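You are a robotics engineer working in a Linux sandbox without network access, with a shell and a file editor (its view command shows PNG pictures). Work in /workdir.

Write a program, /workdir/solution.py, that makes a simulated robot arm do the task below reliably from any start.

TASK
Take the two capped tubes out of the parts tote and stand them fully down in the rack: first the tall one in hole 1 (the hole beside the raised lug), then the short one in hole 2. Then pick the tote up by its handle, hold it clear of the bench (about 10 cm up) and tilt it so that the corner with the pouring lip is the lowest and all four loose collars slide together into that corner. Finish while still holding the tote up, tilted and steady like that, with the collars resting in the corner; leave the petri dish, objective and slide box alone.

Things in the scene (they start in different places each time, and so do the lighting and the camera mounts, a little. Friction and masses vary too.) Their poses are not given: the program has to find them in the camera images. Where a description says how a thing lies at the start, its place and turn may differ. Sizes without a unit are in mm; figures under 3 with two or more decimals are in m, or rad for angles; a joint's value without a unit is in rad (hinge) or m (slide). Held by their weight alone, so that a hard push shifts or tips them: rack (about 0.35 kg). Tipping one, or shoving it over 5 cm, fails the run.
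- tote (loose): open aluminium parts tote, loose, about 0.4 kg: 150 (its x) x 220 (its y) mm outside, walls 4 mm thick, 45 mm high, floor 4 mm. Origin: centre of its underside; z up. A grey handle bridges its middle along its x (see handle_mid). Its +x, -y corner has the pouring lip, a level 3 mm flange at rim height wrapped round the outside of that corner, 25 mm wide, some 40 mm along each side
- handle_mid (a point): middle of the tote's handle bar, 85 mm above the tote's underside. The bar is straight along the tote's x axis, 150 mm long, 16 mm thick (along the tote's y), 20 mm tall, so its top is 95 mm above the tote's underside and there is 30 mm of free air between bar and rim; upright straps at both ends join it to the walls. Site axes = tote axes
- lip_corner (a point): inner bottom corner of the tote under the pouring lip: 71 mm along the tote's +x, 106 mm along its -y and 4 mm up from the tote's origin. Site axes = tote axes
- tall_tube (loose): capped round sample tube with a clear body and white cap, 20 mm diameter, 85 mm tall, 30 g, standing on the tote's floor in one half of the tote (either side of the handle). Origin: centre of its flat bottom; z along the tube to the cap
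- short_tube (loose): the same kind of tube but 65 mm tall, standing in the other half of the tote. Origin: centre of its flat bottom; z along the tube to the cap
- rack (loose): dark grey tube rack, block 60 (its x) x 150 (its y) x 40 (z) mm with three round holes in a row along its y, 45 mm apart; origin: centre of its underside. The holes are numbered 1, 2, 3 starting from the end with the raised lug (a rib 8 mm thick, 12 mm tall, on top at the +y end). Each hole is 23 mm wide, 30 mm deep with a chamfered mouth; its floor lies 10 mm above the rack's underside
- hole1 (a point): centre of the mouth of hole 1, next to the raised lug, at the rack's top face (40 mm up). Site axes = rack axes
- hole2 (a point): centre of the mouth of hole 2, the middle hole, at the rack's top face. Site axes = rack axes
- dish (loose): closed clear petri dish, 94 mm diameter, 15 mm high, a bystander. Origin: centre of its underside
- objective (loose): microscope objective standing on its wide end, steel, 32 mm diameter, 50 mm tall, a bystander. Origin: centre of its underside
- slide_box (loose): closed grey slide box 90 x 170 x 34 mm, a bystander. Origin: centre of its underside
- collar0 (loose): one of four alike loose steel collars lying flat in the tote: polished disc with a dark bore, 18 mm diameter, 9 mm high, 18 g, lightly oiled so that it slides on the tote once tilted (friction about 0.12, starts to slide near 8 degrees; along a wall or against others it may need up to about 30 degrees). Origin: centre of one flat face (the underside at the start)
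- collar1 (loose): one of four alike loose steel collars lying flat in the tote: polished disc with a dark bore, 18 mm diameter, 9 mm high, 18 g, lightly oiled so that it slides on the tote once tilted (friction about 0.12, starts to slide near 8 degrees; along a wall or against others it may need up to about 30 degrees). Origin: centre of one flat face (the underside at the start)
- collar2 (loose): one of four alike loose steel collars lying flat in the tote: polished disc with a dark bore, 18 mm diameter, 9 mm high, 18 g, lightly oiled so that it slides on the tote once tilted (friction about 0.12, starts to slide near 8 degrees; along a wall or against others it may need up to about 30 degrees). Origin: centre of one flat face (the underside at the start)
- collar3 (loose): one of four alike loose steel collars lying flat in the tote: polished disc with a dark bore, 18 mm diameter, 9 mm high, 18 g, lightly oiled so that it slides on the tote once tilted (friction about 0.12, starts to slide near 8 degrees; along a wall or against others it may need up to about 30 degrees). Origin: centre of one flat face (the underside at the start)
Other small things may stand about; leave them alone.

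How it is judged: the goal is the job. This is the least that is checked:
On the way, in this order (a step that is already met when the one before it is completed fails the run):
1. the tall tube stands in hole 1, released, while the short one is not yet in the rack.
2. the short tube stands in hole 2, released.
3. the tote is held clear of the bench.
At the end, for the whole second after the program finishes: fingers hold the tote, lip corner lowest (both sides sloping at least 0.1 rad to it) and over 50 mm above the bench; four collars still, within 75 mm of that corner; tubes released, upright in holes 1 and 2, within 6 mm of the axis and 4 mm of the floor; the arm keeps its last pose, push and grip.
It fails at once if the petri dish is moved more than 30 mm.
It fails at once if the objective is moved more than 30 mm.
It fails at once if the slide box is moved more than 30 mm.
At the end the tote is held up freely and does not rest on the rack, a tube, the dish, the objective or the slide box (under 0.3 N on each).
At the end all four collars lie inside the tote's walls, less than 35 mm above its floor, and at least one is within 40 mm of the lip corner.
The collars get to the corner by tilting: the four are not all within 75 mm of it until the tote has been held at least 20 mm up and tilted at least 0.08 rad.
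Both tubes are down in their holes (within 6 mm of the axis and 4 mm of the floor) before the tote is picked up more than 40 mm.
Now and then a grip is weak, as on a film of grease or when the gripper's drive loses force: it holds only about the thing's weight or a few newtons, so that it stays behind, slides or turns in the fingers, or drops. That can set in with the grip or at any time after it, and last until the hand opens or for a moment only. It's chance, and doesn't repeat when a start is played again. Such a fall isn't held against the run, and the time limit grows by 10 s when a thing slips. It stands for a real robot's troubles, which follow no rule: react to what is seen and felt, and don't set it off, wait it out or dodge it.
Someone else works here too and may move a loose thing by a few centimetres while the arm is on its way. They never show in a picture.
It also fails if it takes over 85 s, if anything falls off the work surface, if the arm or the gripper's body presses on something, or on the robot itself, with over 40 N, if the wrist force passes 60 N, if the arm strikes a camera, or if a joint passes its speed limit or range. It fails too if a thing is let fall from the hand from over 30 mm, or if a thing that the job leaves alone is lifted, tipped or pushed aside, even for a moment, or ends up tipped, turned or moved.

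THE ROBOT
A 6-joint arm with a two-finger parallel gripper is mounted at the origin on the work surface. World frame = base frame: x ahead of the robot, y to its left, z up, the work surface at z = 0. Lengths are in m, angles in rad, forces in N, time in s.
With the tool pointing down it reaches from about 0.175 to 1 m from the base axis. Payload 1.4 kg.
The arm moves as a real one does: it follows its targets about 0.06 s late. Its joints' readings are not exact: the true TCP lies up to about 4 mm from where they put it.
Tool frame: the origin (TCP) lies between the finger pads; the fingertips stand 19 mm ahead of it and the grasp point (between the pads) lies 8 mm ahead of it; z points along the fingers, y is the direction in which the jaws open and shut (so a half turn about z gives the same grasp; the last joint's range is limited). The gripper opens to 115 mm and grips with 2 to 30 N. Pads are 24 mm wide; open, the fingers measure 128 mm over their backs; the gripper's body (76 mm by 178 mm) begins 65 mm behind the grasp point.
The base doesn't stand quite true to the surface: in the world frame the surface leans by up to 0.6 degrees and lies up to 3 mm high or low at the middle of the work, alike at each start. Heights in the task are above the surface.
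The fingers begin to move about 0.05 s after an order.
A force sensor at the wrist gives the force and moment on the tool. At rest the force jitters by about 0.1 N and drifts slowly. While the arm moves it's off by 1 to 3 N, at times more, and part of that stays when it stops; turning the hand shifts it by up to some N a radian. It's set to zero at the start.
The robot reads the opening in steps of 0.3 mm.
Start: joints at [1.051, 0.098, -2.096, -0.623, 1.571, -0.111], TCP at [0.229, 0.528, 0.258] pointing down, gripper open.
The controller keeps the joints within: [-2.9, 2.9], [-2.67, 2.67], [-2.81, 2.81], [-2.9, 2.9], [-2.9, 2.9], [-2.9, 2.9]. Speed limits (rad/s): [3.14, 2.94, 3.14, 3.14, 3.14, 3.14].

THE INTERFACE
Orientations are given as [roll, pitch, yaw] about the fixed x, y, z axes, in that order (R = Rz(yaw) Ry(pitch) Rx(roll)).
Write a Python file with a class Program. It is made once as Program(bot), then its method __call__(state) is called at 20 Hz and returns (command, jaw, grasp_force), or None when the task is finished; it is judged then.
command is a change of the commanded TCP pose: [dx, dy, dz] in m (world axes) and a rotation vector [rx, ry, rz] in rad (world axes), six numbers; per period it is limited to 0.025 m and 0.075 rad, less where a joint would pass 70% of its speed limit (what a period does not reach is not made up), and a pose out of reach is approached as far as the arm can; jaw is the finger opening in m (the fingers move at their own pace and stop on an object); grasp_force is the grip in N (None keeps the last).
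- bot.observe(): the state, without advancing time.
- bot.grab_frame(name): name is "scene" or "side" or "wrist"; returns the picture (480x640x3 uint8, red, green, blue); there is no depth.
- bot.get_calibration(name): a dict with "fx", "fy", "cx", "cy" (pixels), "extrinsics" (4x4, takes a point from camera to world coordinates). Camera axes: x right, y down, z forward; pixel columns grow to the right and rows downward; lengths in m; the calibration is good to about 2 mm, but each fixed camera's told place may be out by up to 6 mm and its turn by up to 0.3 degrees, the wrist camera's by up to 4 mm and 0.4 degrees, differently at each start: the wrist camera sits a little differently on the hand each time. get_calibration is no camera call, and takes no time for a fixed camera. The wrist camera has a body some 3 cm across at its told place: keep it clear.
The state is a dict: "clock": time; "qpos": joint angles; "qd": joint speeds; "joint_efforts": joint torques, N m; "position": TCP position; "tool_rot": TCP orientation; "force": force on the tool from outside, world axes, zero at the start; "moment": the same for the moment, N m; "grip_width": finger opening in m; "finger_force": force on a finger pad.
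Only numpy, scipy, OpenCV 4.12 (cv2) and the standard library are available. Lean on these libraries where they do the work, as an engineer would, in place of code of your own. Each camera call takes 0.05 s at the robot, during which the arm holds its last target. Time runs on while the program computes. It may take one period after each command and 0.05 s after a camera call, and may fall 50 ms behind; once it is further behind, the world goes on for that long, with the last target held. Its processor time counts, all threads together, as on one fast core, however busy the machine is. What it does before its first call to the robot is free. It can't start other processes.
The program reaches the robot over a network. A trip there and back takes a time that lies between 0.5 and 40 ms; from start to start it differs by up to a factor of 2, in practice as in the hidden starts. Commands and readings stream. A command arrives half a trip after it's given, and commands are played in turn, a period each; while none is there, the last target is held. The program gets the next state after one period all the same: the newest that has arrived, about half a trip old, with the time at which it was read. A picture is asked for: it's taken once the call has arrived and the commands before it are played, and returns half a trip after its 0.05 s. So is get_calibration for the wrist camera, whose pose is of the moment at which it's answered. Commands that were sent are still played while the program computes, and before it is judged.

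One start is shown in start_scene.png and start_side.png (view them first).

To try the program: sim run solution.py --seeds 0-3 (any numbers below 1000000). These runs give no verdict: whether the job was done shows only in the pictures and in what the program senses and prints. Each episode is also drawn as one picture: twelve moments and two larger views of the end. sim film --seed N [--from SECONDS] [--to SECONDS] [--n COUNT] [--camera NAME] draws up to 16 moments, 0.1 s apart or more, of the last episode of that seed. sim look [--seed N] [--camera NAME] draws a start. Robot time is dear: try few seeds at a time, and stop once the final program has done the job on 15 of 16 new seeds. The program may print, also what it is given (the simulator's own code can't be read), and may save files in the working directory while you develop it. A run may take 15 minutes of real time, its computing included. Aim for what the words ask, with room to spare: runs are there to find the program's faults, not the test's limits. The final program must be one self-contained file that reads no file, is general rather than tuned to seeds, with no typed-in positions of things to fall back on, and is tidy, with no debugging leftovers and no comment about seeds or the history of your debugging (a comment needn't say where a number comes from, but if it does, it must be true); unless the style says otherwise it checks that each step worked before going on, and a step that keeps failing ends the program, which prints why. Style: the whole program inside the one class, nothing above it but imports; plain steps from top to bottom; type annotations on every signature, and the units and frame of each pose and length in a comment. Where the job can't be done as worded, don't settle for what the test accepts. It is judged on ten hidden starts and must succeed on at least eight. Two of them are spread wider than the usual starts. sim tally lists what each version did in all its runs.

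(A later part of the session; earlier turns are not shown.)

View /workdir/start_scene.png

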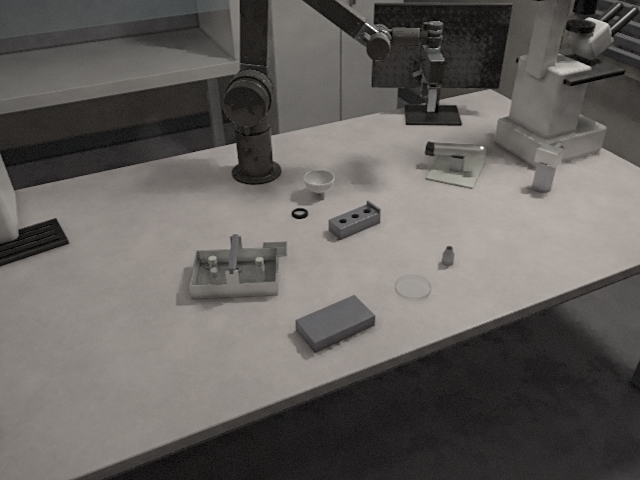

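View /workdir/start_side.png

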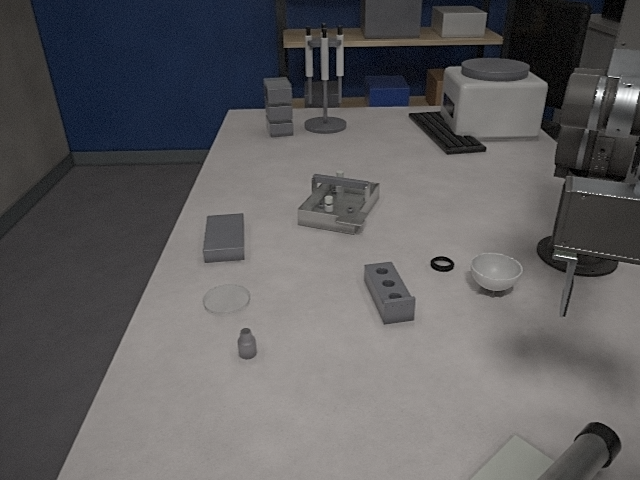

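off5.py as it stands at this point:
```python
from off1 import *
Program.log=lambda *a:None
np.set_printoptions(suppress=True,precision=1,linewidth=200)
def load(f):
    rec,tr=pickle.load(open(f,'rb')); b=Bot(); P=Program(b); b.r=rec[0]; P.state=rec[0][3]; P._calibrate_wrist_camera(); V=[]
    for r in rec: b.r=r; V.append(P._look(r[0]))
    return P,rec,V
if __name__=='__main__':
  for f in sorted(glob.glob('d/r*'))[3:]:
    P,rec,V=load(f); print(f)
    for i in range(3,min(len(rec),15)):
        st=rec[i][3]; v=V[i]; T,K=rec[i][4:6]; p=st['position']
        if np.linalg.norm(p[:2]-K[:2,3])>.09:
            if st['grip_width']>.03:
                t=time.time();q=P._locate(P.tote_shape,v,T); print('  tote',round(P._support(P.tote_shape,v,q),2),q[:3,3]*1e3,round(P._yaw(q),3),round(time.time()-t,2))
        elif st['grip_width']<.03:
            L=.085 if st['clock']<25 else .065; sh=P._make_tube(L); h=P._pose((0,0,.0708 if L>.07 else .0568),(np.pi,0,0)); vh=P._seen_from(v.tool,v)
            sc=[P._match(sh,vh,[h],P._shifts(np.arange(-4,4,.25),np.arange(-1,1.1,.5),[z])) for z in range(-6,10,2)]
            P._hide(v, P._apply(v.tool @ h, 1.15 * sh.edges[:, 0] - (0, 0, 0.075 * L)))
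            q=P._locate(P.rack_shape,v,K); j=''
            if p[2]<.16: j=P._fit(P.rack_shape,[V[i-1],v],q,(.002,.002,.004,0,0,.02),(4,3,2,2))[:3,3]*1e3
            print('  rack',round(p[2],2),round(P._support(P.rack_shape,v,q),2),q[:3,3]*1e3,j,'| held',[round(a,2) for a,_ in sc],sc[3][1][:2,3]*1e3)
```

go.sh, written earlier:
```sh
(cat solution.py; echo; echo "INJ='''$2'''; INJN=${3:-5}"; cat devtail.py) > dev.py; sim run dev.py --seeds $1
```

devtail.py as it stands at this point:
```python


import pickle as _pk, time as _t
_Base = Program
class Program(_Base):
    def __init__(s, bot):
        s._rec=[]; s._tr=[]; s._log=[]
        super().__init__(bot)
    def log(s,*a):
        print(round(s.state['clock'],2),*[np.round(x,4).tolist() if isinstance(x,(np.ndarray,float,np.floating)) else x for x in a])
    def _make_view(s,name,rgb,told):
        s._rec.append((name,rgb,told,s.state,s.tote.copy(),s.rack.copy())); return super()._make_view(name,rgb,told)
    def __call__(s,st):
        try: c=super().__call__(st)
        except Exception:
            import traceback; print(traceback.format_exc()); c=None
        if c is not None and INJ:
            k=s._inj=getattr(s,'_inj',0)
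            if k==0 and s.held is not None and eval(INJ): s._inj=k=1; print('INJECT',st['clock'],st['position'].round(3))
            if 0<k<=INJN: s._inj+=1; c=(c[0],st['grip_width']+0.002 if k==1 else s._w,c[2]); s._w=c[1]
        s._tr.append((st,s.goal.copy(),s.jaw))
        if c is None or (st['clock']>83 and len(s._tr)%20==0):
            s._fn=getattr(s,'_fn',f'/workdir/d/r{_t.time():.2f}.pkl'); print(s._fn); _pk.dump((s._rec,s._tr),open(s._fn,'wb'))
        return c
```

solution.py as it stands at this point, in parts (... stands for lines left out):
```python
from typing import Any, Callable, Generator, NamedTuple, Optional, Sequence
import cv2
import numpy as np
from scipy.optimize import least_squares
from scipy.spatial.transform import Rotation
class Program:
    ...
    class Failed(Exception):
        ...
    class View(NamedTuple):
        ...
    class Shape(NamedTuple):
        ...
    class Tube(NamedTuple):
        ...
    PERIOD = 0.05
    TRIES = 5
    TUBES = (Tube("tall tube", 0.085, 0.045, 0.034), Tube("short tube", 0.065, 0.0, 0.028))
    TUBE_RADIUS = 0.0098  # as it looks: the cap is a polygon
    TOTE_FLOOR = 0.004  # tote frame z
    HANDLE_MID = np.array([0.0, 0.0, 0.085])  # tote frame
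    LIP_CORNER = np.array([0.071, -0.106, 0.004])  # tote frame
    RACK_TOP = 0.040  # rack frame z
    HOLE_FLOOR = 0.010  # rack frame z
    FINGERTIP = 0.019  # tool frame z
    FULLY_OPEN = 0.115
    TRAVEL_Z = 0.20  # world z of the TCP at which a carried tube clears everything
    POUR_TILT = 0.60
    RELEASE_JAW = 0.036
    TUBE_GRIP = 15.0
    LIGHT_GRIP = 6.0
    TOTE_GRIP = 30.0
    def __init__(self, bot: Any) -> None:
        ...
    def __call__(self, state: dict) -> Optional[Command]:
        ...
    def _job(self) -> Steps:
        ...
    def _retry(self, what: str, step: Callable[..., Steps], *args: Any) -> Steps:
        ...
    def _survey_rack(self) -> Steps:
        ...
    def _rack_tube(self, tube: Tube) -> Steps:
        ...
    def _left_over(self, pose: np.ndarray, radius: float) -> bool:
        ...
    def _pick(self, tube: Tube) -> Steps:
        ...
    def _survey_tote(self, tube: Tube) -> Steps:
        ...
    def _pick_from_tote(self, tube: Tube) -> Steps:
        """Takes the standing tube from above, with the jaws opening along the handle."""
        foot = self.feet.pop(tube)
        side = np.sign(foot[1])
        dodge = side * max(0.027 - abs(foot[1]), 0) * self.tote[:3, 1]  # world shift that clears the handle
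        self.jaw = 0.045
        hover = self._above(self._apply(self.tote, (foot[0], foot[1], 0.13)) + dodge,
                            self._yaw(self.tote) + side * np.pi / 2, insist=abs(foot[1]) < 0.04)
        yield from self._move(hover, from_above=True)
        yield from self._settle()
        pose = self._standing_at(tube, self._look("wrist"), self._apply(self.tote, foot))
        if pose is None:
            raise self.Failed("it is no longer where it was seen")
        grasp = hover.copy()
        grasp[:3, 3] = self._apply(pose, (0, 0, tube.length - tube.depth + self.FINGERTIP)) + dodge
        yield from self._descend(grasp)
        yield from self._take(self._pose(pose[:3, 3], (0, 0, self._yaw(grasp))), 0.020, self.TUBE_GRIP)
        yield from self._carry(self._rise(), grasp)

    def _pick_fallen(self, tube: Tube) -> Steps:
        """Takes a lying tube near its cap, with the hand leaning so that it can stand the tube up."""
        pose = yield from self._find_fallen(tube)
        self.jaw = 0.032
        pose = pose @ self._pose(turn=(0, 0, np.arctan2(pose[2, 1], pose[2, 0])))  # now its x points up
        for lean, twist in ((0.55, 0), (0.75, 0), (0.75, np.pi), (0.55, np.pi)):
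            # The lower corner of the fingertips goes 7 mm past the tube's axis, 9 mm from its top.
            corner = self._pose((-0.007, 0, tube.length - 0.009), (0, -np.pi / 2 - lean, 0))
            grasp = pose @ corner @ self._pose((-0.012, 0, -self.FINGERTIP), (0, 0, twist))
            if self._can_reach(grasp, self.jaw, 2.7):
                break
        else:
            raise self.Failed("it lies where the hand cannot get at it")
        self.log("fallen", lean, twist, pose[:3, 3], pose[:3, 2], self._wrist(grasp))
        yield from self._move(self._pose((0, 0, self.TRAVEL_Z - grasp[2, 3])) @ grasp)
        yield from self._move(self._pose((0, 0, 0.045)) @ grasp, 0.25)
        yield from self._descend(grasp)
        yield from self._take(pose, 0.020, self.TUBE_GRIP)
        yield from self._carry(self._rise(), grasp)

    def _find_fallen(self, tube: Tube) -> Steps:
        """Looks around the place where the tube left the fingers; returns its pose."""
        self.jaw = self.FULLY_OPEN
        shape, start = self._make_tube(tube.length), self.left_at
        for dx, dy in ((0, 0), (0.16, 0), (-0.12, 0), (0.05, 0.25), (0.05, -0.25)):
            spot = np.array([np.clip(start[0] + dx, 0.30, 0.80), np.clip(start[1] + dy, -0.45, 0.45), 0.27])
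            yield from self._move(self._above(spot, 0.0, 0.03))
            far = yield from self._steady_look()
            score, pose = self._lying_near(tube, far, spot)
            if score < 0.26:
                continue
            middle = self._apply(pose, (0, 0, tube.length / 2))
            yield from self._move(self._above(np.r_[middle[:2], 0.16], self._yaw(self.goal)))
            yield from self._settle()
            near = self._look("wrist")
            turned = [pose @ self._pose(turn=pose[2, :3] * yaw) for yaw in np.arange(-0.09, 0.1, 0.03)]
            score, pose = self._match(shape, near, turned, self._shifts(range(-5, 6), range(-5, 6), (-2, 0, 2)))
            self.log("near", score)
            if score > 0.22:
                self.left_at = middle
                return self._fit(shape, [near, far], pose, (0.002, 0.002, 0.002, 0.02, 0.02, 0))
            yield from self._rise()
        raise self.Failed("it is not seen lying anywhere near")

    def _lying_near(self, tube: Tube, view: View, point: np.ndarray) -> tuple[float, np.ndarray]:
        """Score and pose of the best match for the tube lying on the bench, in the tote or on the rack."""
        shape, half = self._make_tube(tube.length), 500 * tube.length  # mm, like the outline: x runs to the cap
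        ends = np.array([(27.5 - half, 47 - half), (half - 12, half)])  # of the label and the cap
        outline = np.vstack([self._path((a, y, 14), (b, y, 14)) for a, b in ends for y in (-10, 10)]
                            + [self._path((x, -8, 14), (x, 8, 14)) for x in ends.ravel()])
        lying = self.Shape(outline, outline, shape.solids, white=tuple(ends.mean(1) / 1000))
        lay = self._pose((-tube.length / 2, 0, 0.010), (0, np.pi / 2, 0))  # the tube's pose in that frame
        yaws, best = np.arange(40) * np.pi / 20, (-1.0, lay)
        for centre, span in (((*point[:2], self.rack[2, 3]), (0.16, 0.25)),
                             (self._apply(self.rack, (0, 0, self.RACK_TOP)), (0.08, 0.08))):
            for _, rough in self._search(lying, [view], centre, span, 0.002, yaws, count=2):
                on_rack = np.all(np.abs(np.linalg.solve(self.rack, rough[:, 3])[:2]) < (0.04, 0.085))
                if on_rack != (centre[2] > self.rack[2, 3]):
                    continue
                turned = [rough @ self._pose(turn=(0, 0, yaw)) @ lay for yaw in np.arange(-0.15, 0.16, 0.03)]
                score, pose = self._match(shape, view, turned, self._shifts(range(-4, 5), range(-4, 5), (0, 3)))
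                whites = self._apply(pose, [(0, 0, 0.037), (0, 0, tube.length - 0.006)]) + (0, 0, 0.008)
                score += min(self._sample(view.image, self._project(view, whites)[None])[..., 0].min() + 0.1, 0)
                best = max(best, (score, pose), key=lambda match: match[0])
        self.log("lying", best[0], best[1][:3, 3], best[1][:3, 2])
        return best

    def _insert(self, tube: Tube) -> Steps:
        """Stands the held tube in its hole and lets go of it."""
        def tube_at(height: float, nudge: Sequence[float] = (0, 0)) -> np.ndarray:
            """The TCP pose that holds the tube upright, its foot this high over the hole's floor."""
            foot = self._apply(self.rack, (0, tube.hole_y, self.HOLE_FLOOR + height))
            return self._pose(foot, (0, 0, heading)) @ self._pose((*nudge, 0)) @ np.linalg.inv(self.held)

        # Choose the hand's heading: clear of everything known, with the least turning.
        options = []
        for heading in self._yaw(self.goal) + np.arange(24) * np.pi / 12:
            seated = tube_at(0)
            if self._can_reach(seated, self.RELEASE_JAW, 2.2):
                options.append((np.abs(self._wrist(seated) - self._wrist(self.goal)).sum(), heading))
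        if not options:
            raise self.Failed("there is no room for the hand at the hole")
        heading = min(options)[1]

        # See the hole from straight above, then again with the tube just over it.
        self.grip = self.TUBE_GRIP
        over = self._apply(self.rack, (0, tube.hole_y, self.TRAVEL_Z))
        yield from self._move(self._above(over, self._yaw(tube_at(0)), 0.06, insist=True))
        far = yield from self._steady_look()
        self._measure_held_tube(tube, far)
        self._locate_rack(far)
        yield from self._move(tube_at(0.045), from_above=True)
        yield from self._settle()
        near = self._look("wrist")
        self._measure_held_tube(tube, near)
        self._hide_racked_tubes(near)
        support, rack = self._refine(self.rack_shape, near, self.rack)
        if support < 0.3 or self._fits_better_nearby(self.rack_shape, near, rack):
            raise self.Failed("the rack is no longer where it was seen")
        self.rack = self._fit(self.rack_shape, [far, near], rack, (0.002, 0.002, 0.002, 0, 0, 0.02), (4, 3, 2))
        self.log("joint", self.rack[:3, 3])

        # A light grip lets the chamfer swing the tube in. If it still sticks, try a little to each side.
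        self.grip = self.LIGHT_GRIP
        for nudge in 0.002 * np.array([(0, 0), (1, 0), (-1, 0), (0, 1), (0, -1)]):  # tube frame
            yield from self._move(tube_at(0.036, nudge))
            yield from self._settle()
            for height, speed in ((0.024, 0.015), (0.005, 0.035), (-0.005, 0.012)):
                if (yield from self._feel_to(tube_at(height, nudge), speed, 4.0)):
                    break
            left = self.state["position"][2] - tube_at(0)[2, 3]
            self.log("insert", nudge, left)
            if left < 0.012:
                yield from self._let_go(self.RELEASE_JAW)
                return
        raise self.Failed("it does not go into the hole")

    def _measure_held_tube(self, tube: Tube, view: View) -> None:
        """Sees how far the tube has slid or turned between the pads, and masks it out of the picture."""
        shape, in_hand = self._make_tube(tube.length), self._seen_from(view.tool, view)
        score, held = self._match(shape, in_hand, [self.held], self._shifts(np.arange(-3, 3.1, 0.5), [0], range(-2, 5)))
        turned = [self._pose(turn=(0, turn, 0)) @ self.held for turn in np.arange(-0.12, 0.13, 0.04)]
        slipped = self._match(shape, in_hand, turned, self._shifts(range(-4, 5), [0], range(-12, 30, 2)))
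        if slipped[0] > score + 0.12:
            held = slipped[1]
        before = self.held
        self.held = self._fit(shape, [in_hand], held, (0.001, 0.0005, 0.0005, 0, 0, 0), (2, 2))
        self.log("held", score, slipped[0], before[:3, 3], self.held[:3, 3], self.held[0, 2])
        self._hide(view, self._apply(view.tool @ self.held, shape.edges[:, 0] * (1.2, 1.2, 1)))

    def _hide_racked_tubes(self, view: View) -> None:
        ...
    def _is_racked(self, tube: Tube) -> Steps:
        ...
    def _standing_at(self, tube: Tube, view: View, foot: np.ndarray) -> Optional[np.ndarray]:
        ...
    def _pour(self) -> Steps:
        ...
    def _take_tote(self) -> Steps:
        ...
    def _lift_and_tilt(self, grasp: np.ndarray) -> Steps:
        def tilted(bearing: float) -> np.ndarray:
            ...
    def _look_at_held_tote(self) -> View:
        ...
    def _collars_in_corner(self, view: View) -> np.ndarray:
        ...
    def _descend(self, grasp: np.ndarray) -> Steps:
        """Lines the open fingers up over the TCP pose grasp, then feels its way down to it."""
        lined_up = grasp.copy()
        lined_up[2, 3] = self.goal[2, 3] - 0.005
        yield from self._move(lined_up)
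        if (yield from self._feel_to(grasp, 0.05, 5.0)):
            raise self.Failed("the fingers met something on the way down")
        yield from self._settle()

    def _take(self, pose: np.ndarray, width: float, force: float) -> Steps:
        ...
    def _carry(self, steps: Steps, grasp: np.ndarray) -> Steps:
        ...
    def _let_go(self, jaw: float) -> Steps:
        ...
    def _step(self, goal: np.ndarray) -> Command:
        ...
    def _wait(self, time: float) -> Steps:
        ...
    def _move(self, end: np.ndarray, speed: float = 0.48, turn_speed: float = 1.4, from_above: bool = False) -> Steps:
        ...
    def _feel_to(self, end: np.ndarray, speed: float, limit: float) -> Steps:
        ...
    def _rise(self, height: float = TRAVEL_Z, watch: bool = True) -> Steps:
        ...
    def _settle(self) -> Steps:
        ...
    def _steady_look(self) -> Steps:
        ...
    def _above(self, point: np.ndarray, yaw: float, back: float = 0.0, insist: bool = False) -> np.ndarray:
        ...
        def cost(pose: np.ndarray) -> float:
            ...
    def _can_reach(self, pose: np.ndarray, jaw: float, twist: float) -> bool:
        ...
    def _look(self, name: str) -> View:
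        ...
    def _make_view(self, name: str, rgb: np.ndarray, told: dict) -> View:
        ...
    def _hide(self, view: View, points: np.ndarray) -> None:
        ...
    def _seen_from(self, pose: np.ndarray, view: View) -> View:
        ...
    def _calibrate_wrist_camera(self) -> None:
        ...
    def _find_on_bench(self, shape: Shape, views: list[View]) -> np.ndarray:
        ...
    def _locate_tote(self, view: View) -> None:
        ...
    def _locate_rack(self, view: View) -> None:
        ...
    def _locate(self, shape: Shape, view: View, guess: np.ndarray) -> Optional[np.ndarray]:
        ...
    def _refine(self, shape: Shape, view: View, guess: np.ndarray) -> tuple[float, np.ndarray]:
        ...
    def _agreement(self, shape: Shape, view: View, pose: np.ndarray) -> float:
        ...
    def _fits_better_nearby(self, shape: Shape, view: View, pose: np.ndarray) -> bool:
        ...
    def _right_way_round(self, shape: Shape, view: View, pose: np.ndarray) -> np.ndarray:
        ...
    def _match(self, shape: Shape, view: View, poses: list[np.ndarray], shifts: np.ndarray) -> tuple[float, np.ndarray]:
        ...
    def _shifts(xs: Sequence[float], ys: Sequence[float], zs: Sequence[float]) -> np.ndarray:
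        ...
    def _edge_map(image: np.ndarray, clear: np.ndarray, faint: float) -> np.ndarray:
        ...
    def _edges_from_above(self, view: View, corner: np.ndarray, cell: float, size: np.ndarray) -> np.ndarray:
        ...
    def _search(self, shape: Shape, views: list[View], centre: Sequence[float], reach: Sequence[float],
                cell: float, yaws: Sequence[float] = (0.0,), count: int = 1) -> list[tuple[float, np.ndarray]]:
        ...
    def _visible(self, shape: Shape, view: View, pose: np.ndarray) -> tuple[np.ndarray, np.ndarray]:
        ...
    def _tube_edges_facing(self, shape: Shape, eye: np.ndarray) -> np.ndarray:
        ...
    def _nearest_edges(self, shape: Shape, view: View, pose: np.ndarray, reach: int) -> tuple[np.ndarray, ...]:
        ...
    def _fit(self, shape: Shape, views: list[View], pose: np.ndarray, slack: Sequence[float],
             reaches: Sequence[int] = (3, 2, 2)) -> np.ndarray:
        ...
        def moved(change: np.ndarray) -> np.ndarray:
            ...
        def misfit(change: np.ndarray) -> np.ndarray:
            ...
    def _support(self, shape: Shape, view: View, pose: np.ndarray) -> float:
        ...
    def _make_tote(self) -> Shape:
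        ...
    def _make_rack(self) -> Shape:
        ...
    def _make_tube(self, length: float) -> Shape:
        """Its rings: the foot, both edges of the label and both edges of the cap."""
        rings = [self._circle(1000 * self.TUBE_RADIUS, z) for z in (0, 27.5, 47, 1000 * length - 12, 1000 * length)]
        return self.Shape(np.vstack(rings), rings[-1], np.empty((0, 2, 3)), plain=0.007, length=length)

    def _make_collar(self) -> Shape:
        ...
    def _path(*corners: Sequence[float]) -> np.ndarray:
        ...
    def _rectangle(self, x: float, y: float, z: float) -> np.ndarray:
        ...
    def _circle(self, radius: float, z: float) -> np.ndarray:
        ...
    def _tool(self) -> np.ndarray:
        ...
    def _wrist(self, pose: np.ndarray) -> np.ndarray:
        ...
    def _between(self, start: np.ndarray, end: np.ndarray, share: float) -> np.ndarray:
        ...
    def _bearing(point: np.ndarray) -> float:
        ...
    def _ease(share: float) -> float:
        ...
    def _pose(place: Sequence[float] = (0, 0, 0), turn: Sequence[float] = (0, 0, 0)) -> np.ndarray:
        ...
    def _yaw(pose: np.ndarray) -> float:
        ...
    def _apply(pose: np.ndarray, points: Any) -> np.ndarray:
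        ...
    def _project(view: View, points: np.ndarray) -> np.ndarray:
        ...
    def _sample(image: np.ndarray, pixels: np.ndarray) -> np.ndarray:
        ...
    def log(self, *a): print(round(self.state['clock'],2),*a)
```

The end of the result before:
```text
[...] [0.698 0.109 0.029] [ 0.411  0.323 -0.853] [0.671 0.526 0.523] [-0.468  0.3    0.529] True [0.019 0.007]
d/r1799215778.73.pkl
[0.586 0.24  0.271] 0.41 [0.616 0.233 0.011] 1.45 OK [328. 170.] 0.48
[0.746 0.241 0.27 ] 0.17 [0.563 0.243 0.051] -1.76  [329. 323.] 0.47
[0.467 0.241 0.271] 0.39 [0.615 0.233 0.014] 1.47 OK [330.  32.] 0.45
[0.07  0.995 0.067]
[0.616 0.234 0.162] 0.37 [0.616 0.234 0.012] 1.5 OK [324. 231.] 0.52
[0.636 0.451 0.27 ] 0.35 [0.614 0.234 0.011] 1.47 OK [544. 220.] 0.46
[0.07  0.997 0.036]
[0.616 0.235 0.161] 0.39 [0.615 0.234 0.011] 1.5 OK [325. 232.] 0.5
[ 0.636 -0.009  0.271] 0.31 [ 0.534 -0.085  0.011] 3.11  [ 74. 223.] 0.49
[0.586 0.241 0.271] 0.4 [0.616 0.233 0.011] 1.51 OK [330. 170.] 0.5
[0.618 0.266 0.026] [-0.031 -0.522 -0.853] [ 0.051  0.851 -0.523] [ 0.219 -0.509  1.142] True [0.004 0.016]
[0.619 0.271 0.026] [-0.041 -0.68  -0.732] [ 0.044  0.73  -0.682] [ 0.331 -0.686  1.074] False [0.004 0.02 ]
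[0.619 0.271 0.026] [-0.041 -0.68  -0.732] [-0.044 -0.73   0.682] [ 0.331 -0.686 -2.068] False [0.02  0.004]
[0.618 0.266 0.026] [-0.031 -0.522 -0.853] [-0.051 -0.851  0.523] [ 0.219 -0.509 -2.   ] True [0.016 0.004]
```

```bash
cd /workdir; python3 - <<'E'
s=open('solution.py').read()
s=s.replace('''        pose = pose @ self._pose(turn=(0, 0, np.arctan2(pose[2, 1], pose[2, 0])))  # now its x points up
''','').replace("returns its pose.\"\"\"\n        self.jaw = self.FULLY_OPEN","returns its pose, with its x up.\"\"\"\n        self.jaw = self.FULLY_OPEN")
s=s.replace("lay = self._pose((-tube.length / 2, 0, 0.010), (0, np.pi / 2, 0))  # the tube's pose in that frame","lay = self._pose((-tube.length / 2, 0, 0.010), np.pi * np.sqrt([0.5, 0, 0.5]))  # the tube in that frame")
s=s.replace("self._pose(turn=pose[2, :3] * yaw)","self._pose(turn=(yaw, 0, 0))").replace("(0.002, 0.002, 0.002, 0.02, 0.02, 0))","(0.0005, 0.002, 0.002, 0.02, 0, 0))")
s=s.replace('''        if (yield from self._feel_to(grasp, 0.05, 5.0)):
            raise self.Failed("the fingers met something on the way down")
''','''        if (yield from self._feel_to(self._pose((0, 0, 0.006)) @ grasp, 0.05, 5.0)):
            raise self.Failed("the fingers met something on the way down")
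        yield from self._feel_to(grasp, 0.015, 5.0)
''')
open('solution.py','w').write(s)
d=open('devtail.py').read()
d=d.replace("        s._tr.append(","        if c is not None and INJ and st['clock']>TMAX: c=None\n        s._tr.append(")
open('devtail.py','w').write(d)
E
sed -i 's/INJN=${3:-5}"/INJN=${3:-5}; TMAX=${4:-50}"/' go.sh
sh go.sh 1,2,6 "st['position'][1]>0.06 and s.goal[2,3]>0.19" 5 45 > o.txt; grep -v -e refine -e bench -e nearby o.txt
```

```text
seed 1: ran (46.38 s, 3.15 s of it while the program computed)
  peaks (forces smoothed over 0.04 s; joint_speed as a share of its limit): {'wrist_N': 2.54, 'joint_speed': 0.44}
  printed:
    0.13 mount [-0.0006, -0.0023, -0.0004] 0.9946
    3.67 ends 0.9562 0.1241
    8.85 tubes [[(0.6, [-0.0008, -0.0634]), (0.61, [0.0056, 0.0618])], [(-0.09, [0.0064, 0.0554]), (0.06, [-0.0032, -0.069])]]
    11.39 standing 0.539 [-0.0004, -0.0002, 0.0]
    INJECT 16.2167 [0.359 0.07  0.202]
    16.7 s, racking the tall tube: it slipped out of the fingers
    17.73 standing 0.1999 [-0.0012, -0.0039, 0.0]
    19.74 lying 0.3988 [0.3718, 0.1921, 0.0504] [0.2804, 0.9599, 0.0]
    22.18 near 0.4241
    22.18 fallen 0.55 0 [0.3716, 0.1927, 0.0509] [0.2882, 0.9576, 0.0] [0.3959, -0.3924, 0.741]
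    28.94 held 0.7545 0.7339 [-0.0567, -0.0001, 0.0534] [-0.0571, 0.0001, 0.0537] 0.8532
    30.98 held 0.5 0.5 [-0.0571, 0.0001, 0.0537] [-0.0559, 0.0002, 0.0515] 0.8532
    31.0 s, racking the tall tube: the rack is no longer where it was seen
    33.56 held 0.7675 0.7675 [-0.0559, 0.0002, 0.0515] [-0.0569, 0.0001, 0.0534] 0.8532
    35.6 held 0.5181 0.5151 [-0.0569, 0.0001, 0.0534] [-0.0558, 0.0003, 0.0511] 0.8532
    35.6 s, racking the tall tube: the rack is no longer where it was seen
    38.18 held 0.7569 0.7554 [-0.0558, 0.0003, 0.0511] [-0.057, 0.0001, 0.0537] 0.8532
    40.23 held 0.5152 0.5152 [-0.057, 0.0001, 0.0537] [-0.0559, 0.0003, 0.0514] 0.8532
    40.2 s, racking the tall tube: the rack is no longer where it was seen
    42.8 held 0.7686 0.7686 [-0.0559, 0.0003, 0.0514] [-0.0568, 0.0002, 0.0533] 0.8532
    44.83 held 0.5236 0.5217 [-0.0568, 0.0002, 0.0533] [-0.0559, 0.0002, 0.0515] 0.8532
    44.8 s, racking the tall tube: the rack is no longer where it was seen
    /workdir/d/r1799215902.98.pkl
seed 2: ran (46.34 s, 3.44 s of it while the program computed)
  peaks (forces smoothed over 0.04 s; joint_speed as a share of its limit): {'wrist_N': 9.58, 'joint_speed': 0.58}; upsets: ['rack was moved 19 mm at 15.4 s']
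  printed:
    0.12 mount [-0.002, 0.001, 0.0008] 0.9952
    4.2 ends 0.9408 0.1104
    8.68 tubes [[(-0.04, [0.0168, -0.045]), (0.13, [0.0008, 0.0666])], [(0.77, [0.0024, 0.0626]), (0.77, [0.016, -0.0538])]]
    11.2 standing 0.5835 [-0.0001, 0.001, 0.0]
    INJECT 15.2583 [0.573 0.067 0.202]
    15.7 s, racking the tall tube: it slipped out of the fingers
    16.82 standing 0.1145 [-0.004, 0.0023, 0.0]
    19.32 lying 0.413 [0.7515, 0.2103, 0.0139] [-0.809, -0.5878, 0.0]
    21.79 near 0.4099
    21.79 fallen 0.55 3.1416 [0.7527, 0.2091, 0.0125] [-0.8213, -0.5705, 0.0] [-0.502, 0.235, 0.4011]
    28.3 held 0.4864 0.581 [0.0555, 0.0004, 0.053] [0.0539, 0.0003, 0.0535] -0.8516
    30.74 held 0.5696 0.6444 [0.0539, 0.0003, 0.0535] [0.0532, 0.0003, 0.058] -0.8516
    30.74 joint [0.6099, 0.1663, 0.0014]
    32.3 force [-0.3349, 0.4995, 8.1965]
    32.45 insert [0.0, 0.0] 0.0273
    34.7 force [-0.3358, 0.6608, 8.1892]
    34.85 insert [0.002, 0.0] 0.0273
    36.7 force [-0.8732, 0.0802, 8.1904]
    36.85 insert [-0.002, 0.0] 0.0272
    39.1 force [-0.5494, 0.1175, 7.7454]
    39.25 insert [0.0, 0.002] 0.0272
    41.3 force [-0.2602, 0.3572, 8.106]
    41.45 insert [0.0, -0.002] 0.0273
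    41.5 s, racking the tall tube: it does not go into the hole
    43.81 held 0.4526 0.5393 [0.0532, 0.0003, 0.058] [0.0537, 0.0006, 0.0567] -0.8516
    /workdir/d/r1799215901.78.pkl
seed 6: ran (46.15 s, 3.72 s of it while the program computed)
  peaks (forces smoothed over 0.04 s; joint_speed as a share of its limit): {'wrist_N': 2.44, 'joint_speed': 0.42}
  printed:
    0.12 mount [0.0008, 0.0017, -0.0026] 0.9958
    3.73 ends 0.7673 0.0967
    8.38 tubes [[(-0.08, [-0.028, -0.0458]), (0.1, [0.0152, 0.0658])], [(0.55, [0.012, 0.061]), (0.43, [-0.0288, -0.053])]]
    10.89 standing 0.5593 [0.0009, 0.0009, 0.0]
    INJECT 15.55 [0.599 0.062 0.202]
    16.0 s, racking the tall tube: it slipped out of the fingers
    19.16 lying 0.3219 [0.6099, 0.1902, 0.0105] [0.0969, 0.9953, 0.0]
    21.62 near 0.3967
    21.62 fallen 0.55 0 [0.6125, 0.19, 0.0106] [0.0714, 0.9974, 0.0] [0.2247, -0.5064, 1.1303]
    28.83 held 0.6244 0.6198 [-0.0568, -0.0002, 0.0535] [-0.058, -0.0001, 0.0533] 0.8534
    30.77 held 0.5477 0.5429 [-0.058, -0.0001, 0.0533] [-0.0568, -0.0001, 0.0506] 0.8534
    30.8 s, racking the tall tube: the rack is no longer where it was seen
    33.24 held 0.6431 0.6394 [-0.0568, -0.0001, 0.0506] [-0.0581, -0.0001, 0.0534] 0.8534
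    35.17 held 0.5435 0.5442 [-0.0581, -0.0001, 0.0534] [-0.0564, 0.0001, 0.05] 0.8534
    35.2 s, racking the tall tube: the rack is no longer where it was seen
    37.64 held 0.6199 0.6199 [-0.0564, 0.0001, 0.05] [-0.0583, 0.0, 0.054] 0.8534
    39.58 held 0.5418 0.5403 [-0.0583, 0.0, 0.054] [-0.0565, 0.0, 0.0502] 0.8534
    39.6 s, racking the tall tube: the rack is no longer where it was seen
    42.04 held 0.6413 0.6413 [-0.0565, 0.0, 0.0502] [-0.0583, 0.0, 0.054] 0.8534
    43.96 held 0.5234 0.5208 [-0.0583, 0.0, 0.054] [-0.0563, 0.0, 0.0498] 0.8534
    44.0 s, racking the tall tube: the rack is no longer where it was seen
    Stopped: racking the tall tube failed 5 times
    /workdir/d/r1799215900.78.pkl
seed 1 drawn, picture: /workdir/pics/film_43_1.png
seed 2 drawn, picture: /workdir/pics/film_43_2.png
seed 6 drawn, picture: /workdir/pics/film_43_6.png
3 run
```

```bash
cd /workdir; grep -e refine -e nearby -e held o.txt | sed -n '8,14p;28,40p'; python3 - <<'E'
import pickle,glob,cv2,numpy as np
rows=[]
for f in ('d/r1799215902.98.pkl','d/r1799215901.78.pkl'):
    r=pickle.load(open(f,'rb'))[0]; r=[x for x in r if x[3]['clock']>21]; rows.append(np.hstack([r[i][1][...,::-1] for i in (0,1,2)]))
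cv2.imwrite('m.png',np.vstack(rows))
E
sim film --seed 2 --from 30 --to 33 --n 4 --camera side
```

View /workdir/m.png

```text
    30.98 held 0.5 0.5 [-0.0571, 0.0001, 0.0537] [-0.0559, 0.0002, 0.0515] 0.8532
    30.98   refine 0.0 [0.3825, 0.2837, 0.0001] -0.0225
    33.56 held 0.7675 0.7675 [-0.0559, 0.0002, 0.0515] [-0.0569, 0.0001, 0.0534] 0.8532
    33.56   refine 0.7804 [0.3808, 0.2826, -0.0012] 0.0099
    35.6 held 0.5181 0.5151 [-0.0569, 0.0001, 0.0534] [-0.0558, 0.0003, 0.0511] 0.8532
    35.6   refine 0.0 [0.3808, 0.2826, -0.0012] -0.0201
    38.18 held 0.7569 0.7554 [-0.0558, 0.0003, 0.0511] [-0.057, 0.0001, 0.0537] 0.8532
    28.3 held 0.4864 0.581 [0.0555, 0.0004, 0.053] [0.0539, 0.0003, 0.0535] -0.8516
    28.3   refine 0.2615 [0.5922, 0.1748, 0.0003] -0.0345
    28.3   refine 0.7627 [0.61, 0.1662, 0.0033] -0.0207
    30.74 held 0.5696 0.6444 [0.0539, 0.0003, 0.0535] [0.0532, 0.0003, 0.058] -0.8516
    30.74   refine 0.5911 [0.6085, 0.1665, 0.0004] -0.0242
    30.74   nearby 0.8329 0.8282
    43.81 held 0.4526 0.5393 [0.0532, 0.0003, 0.058] [0.0537, 0.0006, 0.0567] -0.8516
    43.81   refine 0.7166 [0.6122, 0.1668, 0.0051] -0.0202
    3.73   refine 0.6954 [0.5616, 0.3175, 0.0005] -0.3116
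    5.54   refine 0.4205 [0.5828, -0.2103, -0.0052] 3.0767
    5.54   refine 0.4648 [0.5858, -0.2083, 0.0039] 3.0802
    6.97   refine 0.507 [0.5855, -0.2088, 0.0034] 3.0783
    6.97   refine 0.507 [0.5855, -0.2088, 0.0034] 3.0783
picture: /workdir/pics/part_0_2.png
```

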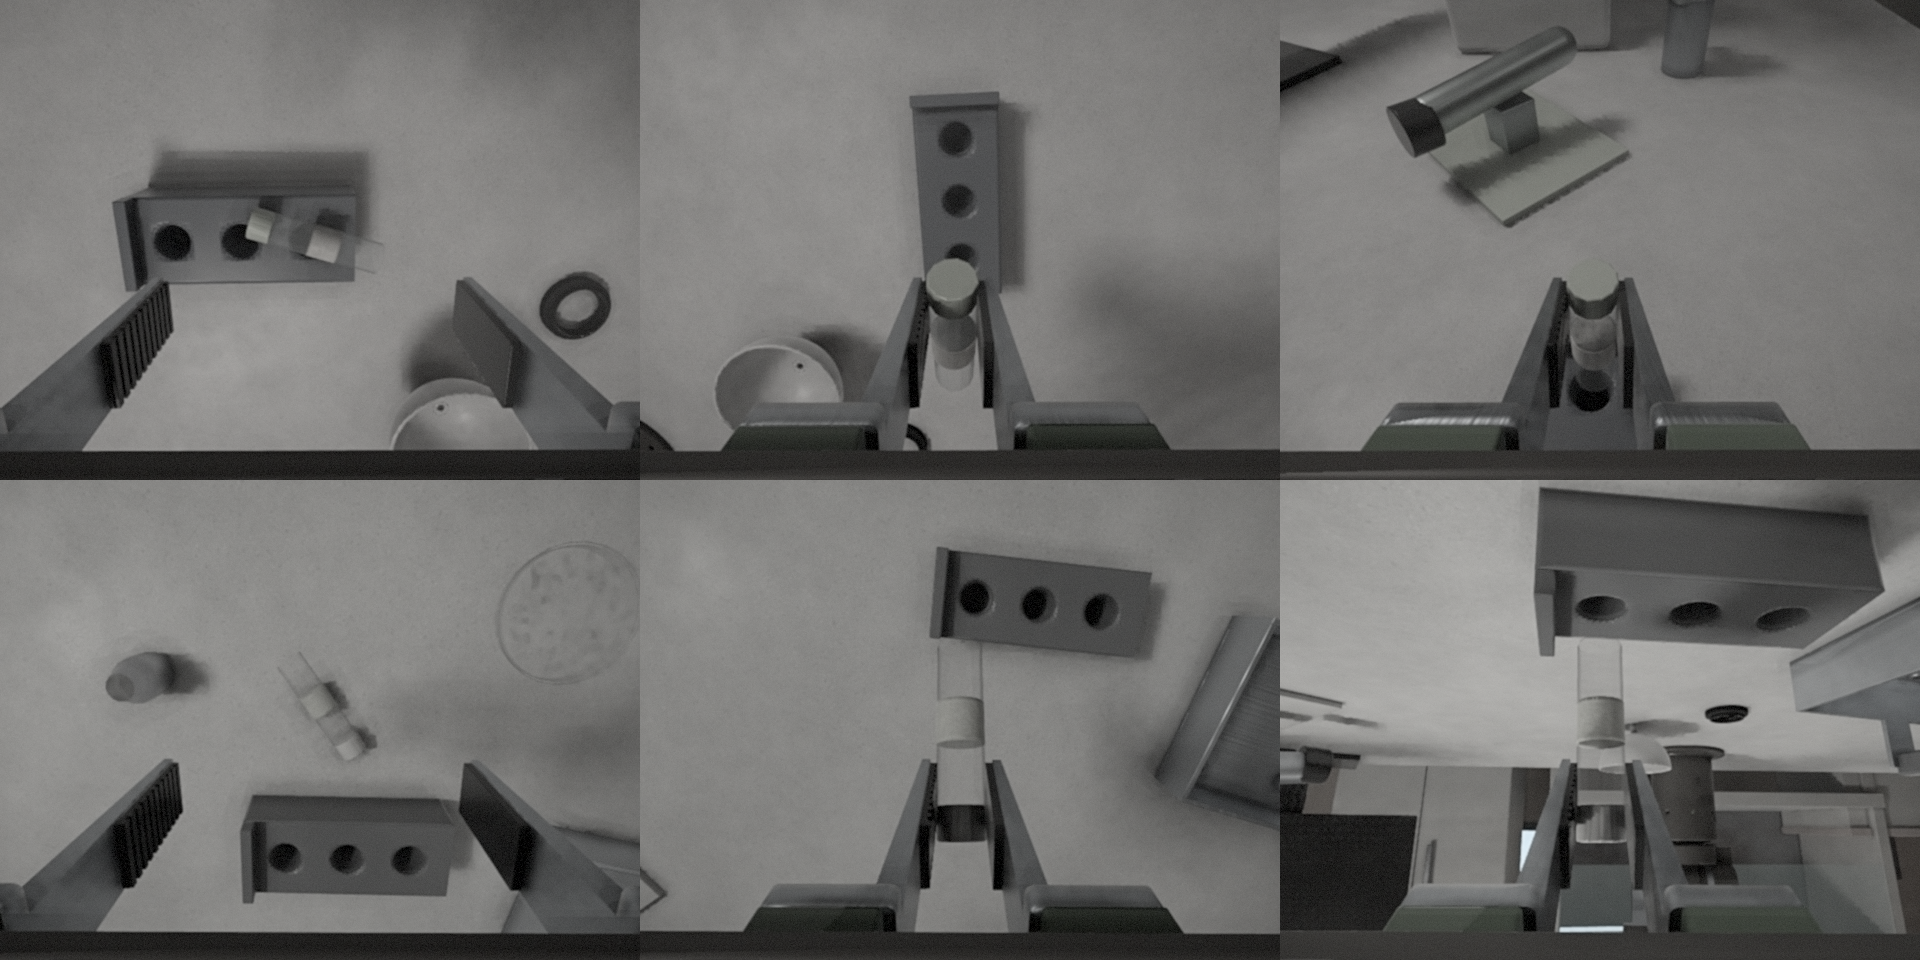

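```bash
cd /workdir; python3 - <<'E'
s=open('solution.py').read()
def cut(a,b,new):
    global s
    i=s.index(a);j=s.index(b,i); s=s[:i]+new+s[j:]
cut("        yield from self._settle()\n        near = self._look(\"wrist\")\n        self._measure_held_tube","        # A light grip",'''        yield from self._settle()
        if self._holds_straight():  # a leaning hand hides the rack from here
            near = self._look("wrist")
            self._measure_held_tube(tube, near)
            self._hide_racked_tubes(near)
            support, rack = self._refine(self.rack_shape, near, self.rack)
            if support < 0.3 or self._fits_better_nearby(self.rack_shape, near, rack):
                raise self.Failed("the rack is no longer where it was seen")
            self.rack = self._fit(self.rack_shape, [far, near], rack, (0.002, 0.002, 0.002, 0, 0, 0.02), (4, 3, 2))
            self.log("joint", self.rack[:3, 3])

''')
s=s.replace("[(0, 0), (1, 0), (-1, 0), (0, 1), (0, -1)]","[(0, 0), (1, 0), (-1, 0), (0, 1), (0, -1), (2, 0), (-2, 0)]")
s=s.replace('''        score, held = self._match(shape, in_hand, [self.held], self._shifts(np.arange(-3, 3.1, 0.5), [0], range(-2, 5)))
''','''        depths = range(-2, 5) if self._holds_straight() else [0]
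        score, held = self._match(shape, in_hand, [self.held], self._shifts(np.arange(-4, 4.1, 0.5), [0], depths))
''').replace("        if slipped[0] > score + 0.12:","        self.log('  slipped',slipped[1][:3,3],slipped[1][0,2])\n        if slipped[0] > score + 0.15:").replace("held, (0.001, 0.0005, 0.0005, 0, 0, 0), (2, 2))","held, (0.0005, 0.0005, 0, 0, 0, 0), (2, 2))")
s=s.replace('''    def _measure_held_tube(''','''    def _holds_straight(self) -> bool:
        """Whether the held tube points along the fingers."""
        return self.held[2, 2] < -0.9

    def _measure_held_tube(''')
open('solution.py','w').write(s)
E
cat > off10.py <<'E'
from off5 import *
np.set_printoptions(precision=4); ims=[]
for f,h in (('d/r1799215902.98.pkl',(-0.0567,0.0534,.8532)),('d/r1799215901.78.pkl',(.0555,.053,-.8516)),('d/r1799215900.78.pkl',(-.0568,.0535,.8534))):
    P,rec,V=load(f); P.log=print
    for i in [i for i in range(len(rec)) if rec[i][3]['clock']>27][:2]:
        P.held=P._pose((h[0],0,h[1]),(0,np.pi-np.arcsin(h[2]),0)); P._measure_held_tube(P.TUBES[0],V[i]._replace(clear=V[i].clear.copy()))
        im=cv2.resize(rec[i][1],None,fx=4,fy=4,interpolation=cv2.INTER_CUBIC);draw(P,im,P._make_tube(.085),V[i],V[i].tool@P.held,4); ims.append(im[560:1700,1100:1420])
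cv2.imwrite('m.png',np.hstack(ims)[...,::-1])
E
python3 off10.py
```

View /workdir/m.png

```text
  slipped [-0.0567  0.      0.0534] 0.8532000000000002
held 0.7610749497026471 0.735768388806916 [-0.0567  0.      0.0534] [-0.0571  0.0001  0.0536] 0.8532000000000002
  slipped [-0.0567  0.      0.0534] 0.8532000000000002
held 0.5054807225474919 0.4948176587971034 [-0.0567  0.      0.0534] [-0.0571  0.      0.0535] 0.8532000000000002
  slipped [0.0518 0.     0.0553] -0.7827236315613958
held 0.4709400819379034 0.5851546981239709 [0.0555 0.     0.053 ] [0.0543 0.0001 0.0534] -0.8515999999999998
  slipped [0.0518 0.     0.0553] -0.7827236315613958
held 0.5354354876676936 0.6505636555110713 [0.0555 0.     0.053 ] [ 0.0555 -0.0001  0.0522] -0.8515999999999998
  slipped [-0.0578  0.      0.0535] 0.8534000000000002
held 0.5990331325350795 0.5965441317915544 [-0.0568  0.      0.0535] [-0.0582 -0.      0.0537] 0.8534000000000002
  slipped [-0.0619  0.      0.0552] 0.8735620752821207
held 0.5146816268601542 0.5100270700127881 [-0.0568  0.      0.0535] [-0.0584 -0.      0.0533] 0.8534000000000002
```

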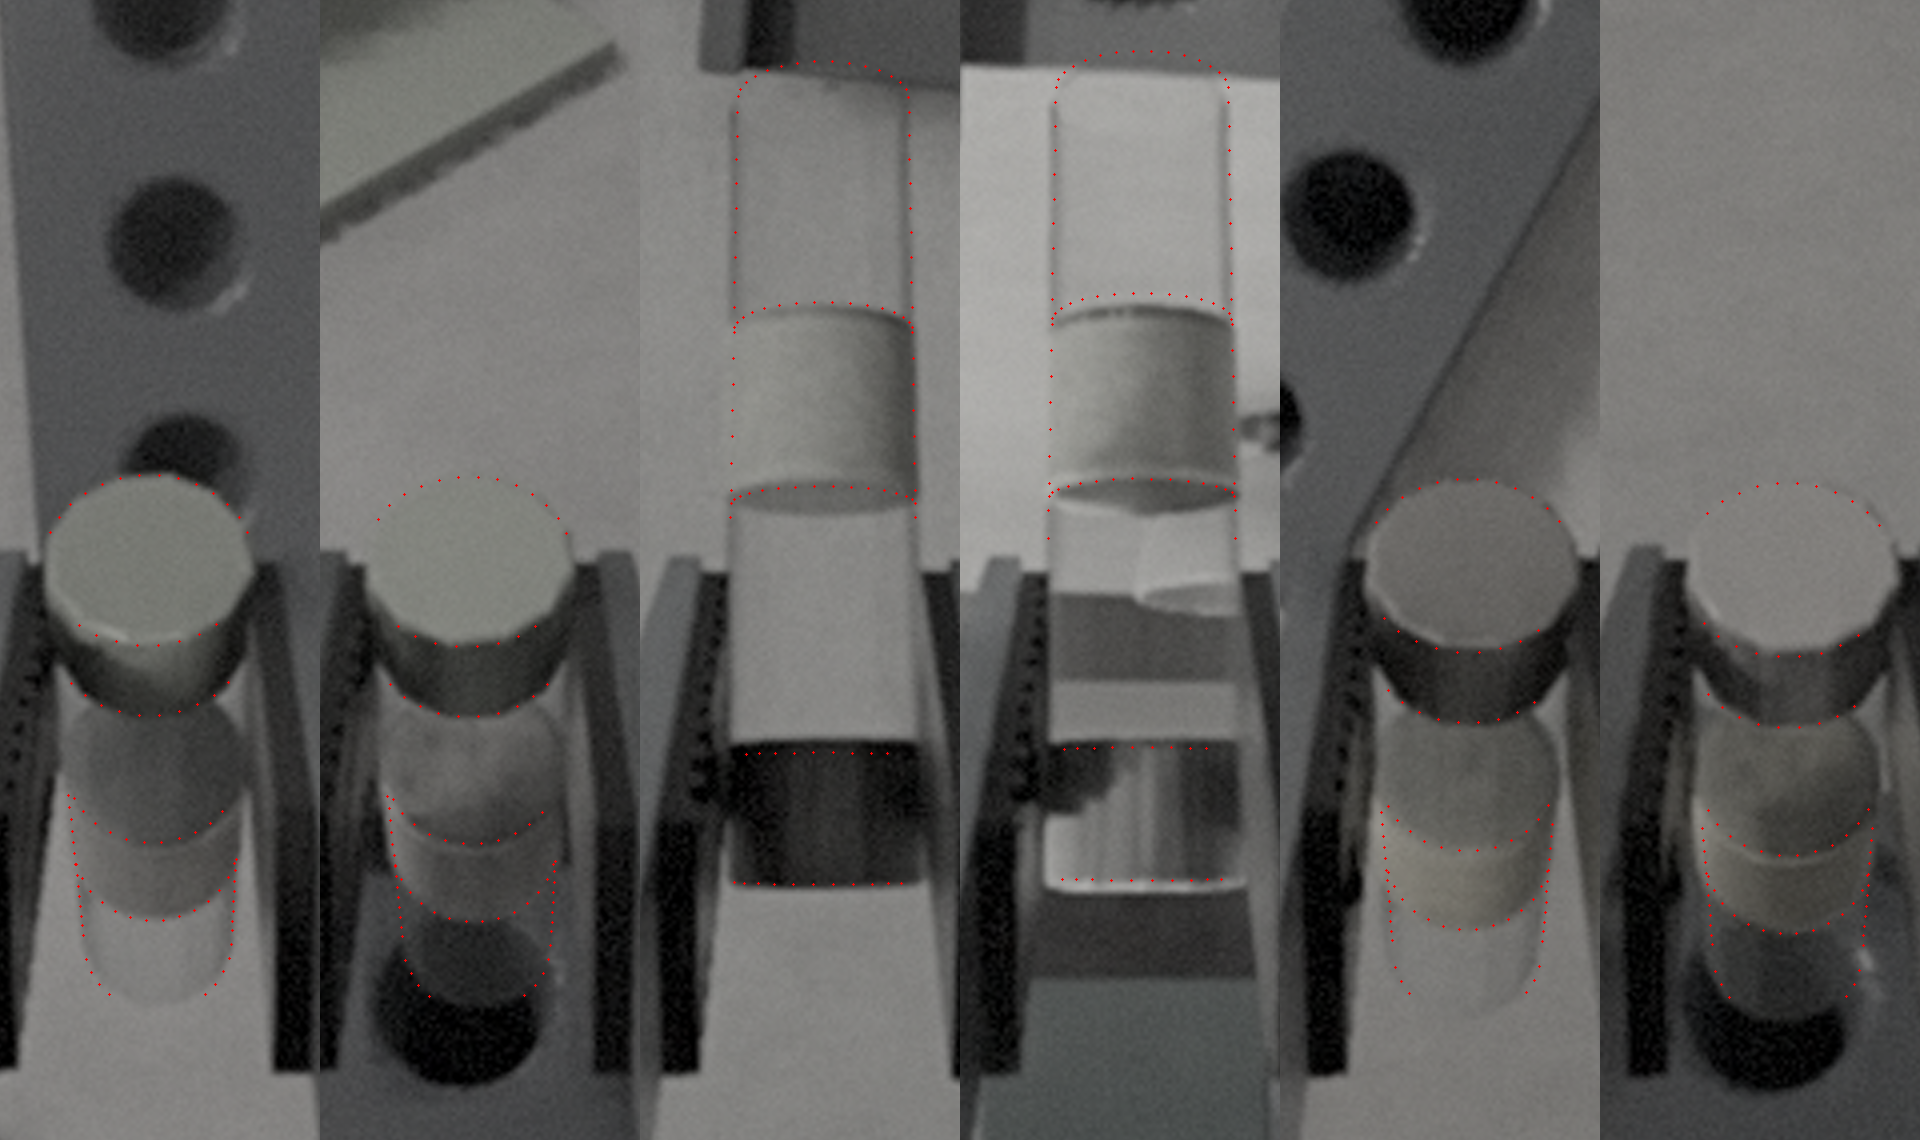

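```bash
cd /workdir; sed -i 's/(0, 27.5, 47, 1000 \* length - 12, 1000 \* length)/(0, 28, 47.5, 1000 * length - 13, 1000 * length)/; s/\[(27.5 - half, 47 - half), (half - 12, half)\]/[(28 - half, 47.5 - half), (half - 13, half)]/' solution.py
sh go.sh 1,2 "st['position'][1]>0.06 and s.goal[2,3]>0.19" 5 44 > o.txt; grep -v -e refine -e bench -e nearby -e slipped o.txt;  sh go.sh 7 "s.grip>20 and s.goal[2,2]>-0.86" 5 90 > o2.txt; grep -v -e bench -e nearby -e slipped o2.txt
```

```text
seed 1: ran (45.36 s, 2.67 s of it while the program computed)
  peaks (forces smoothed over 0.04 s; joint_speed as a share of its limit): {'wrist_N': 8.83, 'joint_speed': 0.44}
  printed:
    0.13 mount [-0.0006, -0.0023, -0.0004] 0.9946
    3.65 ends 0.9343 0.0695
    8.76 tubes [[(0.61, [-0.0008, -0.0634]), (0.6, [0.0056, 0.0618])], [(-0.09, [0.0064, 0.0546]), (0.06, [-0.0032, -0.069])]]
    11.28 standing 0.533 [-0.0003, -0.0003, 0.0]
    INJECT 16.0917 [0.359 0.07  0.201]
    17.61 standing 0.2163 [-0.001, -0.0047, 0.0]
    19.62 lying 0.4869 [0.373, 0.1928, 0.0503] [0.2514, 0.9679, 0.0]
    22.07 near 0.4647
    22.07 fallen 0.55 0 [0.3734, 0.1927, 0.0503] [0.2447, 0.9696, 0.0] [0.3794, -0.4083, 0.7832]
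    28.9 held 0.7061 0.6829 [-0.0567, -0.0001, 0.0534] [-0.0572, 0.0001, 0.0535] 0.8532
    32.03 force [-0.8148, -0.3643, 5.1093]
    32.18 insert [0.0, 0.0] 0.0299
    33.73 force [-0.8524, 0.0806, 4.3278]
    33.88 insert [0.002, 0.0] 0.0281
    35.68 force [-1.0441, -0.7022, 6.3413]
    35.83 insert [-0.002, 0.0] 0.03
    37.38 force [-0.9697, -0.0561, 5.9616]
    37.53 insert [0.0, 0.002] 0.03
    40.48 force [-0.3168, -0.309, 4.7472]
    40.63 insert [0.0, -0.002] 0.0001
    43.35 standing 0.6961 [-0.002, 0.0006, 0.0]
    /workdir/d/r1799215982.96.pkl
seed 2: stopped at 24.73 s: the arm or the gripper's body pressed on something with over 40 N (arm forearm on tote_c1) (24.73 s, 2.88 s of it while the program computed)
  peaks (forces smoothed over 0.04 s; joint_speed as a share of its limit): {'wrist_N': 1.3, 'joint_speed': 0.62}; upsets: ['rack was moved 19 mm at 15.3 s']
  printed:
    0.12 mount [-0.002, 0.001, 0.0008] 0.9952
    4.17 ends 0.9628 0.1529
    8.62 tubes [[(-0.05, [0.0168, -0.045]), (0.13, [0.0008, 0.0666])], [(0.77, [0.0024, 0.0626]), (0.77, [0.016, -0.0538])]]
    11.12 standing 0.6043 [-0.0001, 0.0009, 0.0]
    INJECT 15.2333 [0.573 0.067 0.202]
    16.79 standing 0.1106 [-0.004, -0.0041, 0.0]
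    19.3 lying 0.416 [0.7726, 0.1774, 0.0137] [-0.9765, -0.2154, 0.0]
    21.93 near 0.4771
    21.93 fallen 0.75 3.1416 [0.7724, 0.1776, 0.0133] [-0.9773, -0.2121, 0.0] [-0.7485, 0.052, 0.0559]
seed 1 drawn, picture: /workdir/pics/film_45_1.png
seed 2 drawn, picture: /workdir/pics/film_45_2.png
2 run
seed 7: ran (56.98 s, 3.63 s of it while the program computed)
  peaks (forces smoothed over 0.04 s; joint_speed as a share of its limit): {'wrist_N': 9.07, 'joint_speed': 0.5}
  printed:
    0.12 mount [0.0008, -0.0006, -0.0006] 0.995
    3.71   refine 0.4803 [0.4984, 0.2537, -0.0069] -0.0249
    3.71   refine 0.4692 [0.5005, 0.2522, 0.0018] -0.0241
    3.71 ends 0.9227 0.4563
    5.69   refine 0.5281 [0.6017, -0.1323, 0.0038] 1.9757
    6.78   refine 0.5689 [0.602, -0.1328, 0.0036] 1.9773
    7.88   refine 0.6201 [0.6025, -0.1328, 0.0031] 1.9776
    7.88 tubes [[(0.75, [-0.0272, -0.0578]), (0.74, [0.016, 0.0442])], [(0.08, [0.016, 0.0378]), (0.25, [-0.032, -0.0626])]]
    10.41 standing 0.6311 [-0.001, -0.0004, 0.0]
    15.62 held 0.539 0.537 [-0.0004, 0.0006, 0.0704] [0.0002, 0.0007, 0.0694] 0.0012
    15.62   refine 0.8061 [0.5006, 0.252, 0.0038] -0.0222
    17.0 held 0.539 0.539 [0.0002, 0.0007, 0.0694] [0.0002, 0.0004, 0.0694] 0.0012
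    17.0   refine 0.5567 [0.5002, 0.253, 0.0039] -0.0229
    17.0 joint [0.5004, 0.2521, 0.0036]
    19.91 force [-1.7493, 0.0746, 7.1295]
    20.06 insert [0.0, 0.0] -0.002
    21.38 standing 0.7054 [0.0004, 0.0016, 0.0]
    24.39 standing 0.6958 [-0.001, -0.0, 0.0]
    29.8 held 0.4908 0.4908 [-0.0006, 0.0005, 0.0565] [-0.0016, 0.0003, 0.0585] 0.0015
    29.8   refine 0.8386 [0.5003, 0.251, 0.0029] -0.0235
    32.17 held 0.4249 0.4392 [-0.0016, 0.0003, 0.0585] [-0.0005, 0.0004, 0.0565] 0.0015
    32.17   refine 0.8791 [0.4999, 0.2525, 0.003] -0.0239
    32.17 joint [0.5002, 0.2524, 0.0046]
    35.1 insert [0.0, 0.0] -0.0032
    36.46 standing 0.6836 [0.0012, 0.0019, 0.0]
    38.42   refine 0.6461 [0.6014, -0.132, 0.0043] 1.9772
    38.42 ends 0.5734 0.0635
    42.25 tote held 0.569 [-0.0008, -0.0005, 0.0825] [-0.0011, 0.0007, 0.086] [0.0099, -0.0054]
    INJECT 43.8667 [ 0.602 -0.131  0.243]
    46.48   refine 0.0854 [0.6037, -0.1346, 0.0078] 1.9783
    46.48   refine 0.4402 [0.5789, -0.1944, 0.0037] 2.1115
    46.48 ends 0.3842 0.0078
    48.62   refine 0.6218 [0.5806, -0.1957, 0.0043] 2.1405
    48.62 ends 0.6136 0.0737
    52.45 tote held 0.4416 [-0.0006, -0.0005, 0.0825] [-0.0004, 0.0004, 0.0829] [0.01, -0.003]
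    54.99 tote held 0.5747 [-0.0006, -0.0005, 0.0825] [-0.0007, 0.0007, 0.0832] [0.0139, -0.0072]
    54.99 [(0.73, [62.0, -83.0]), (0.69, [62.0, -47.0]), (0.68, [62.0, -65.0]), (0.59, [51.0, -97.0])]
    55.54 tote held 0.5904 [-0.0006, -0.0005, 0.0825] [-0.0007, 0.0007, 0.0832] [0.0136, -0.007]
    55.54 [(0.73, [62.0, -83.0]), (0.68, [62.0, -47.0]), (0.67, [62.0, -65.0]), (0.57, [51.0, -97.0])]
    Done: both tubes are racked and the collars rest in the lip corner.
    /workdir/d/r1799216029.97.pkl
seed 7 drawn, picture: /workdir/pics/film_46_7.png
1 run
```

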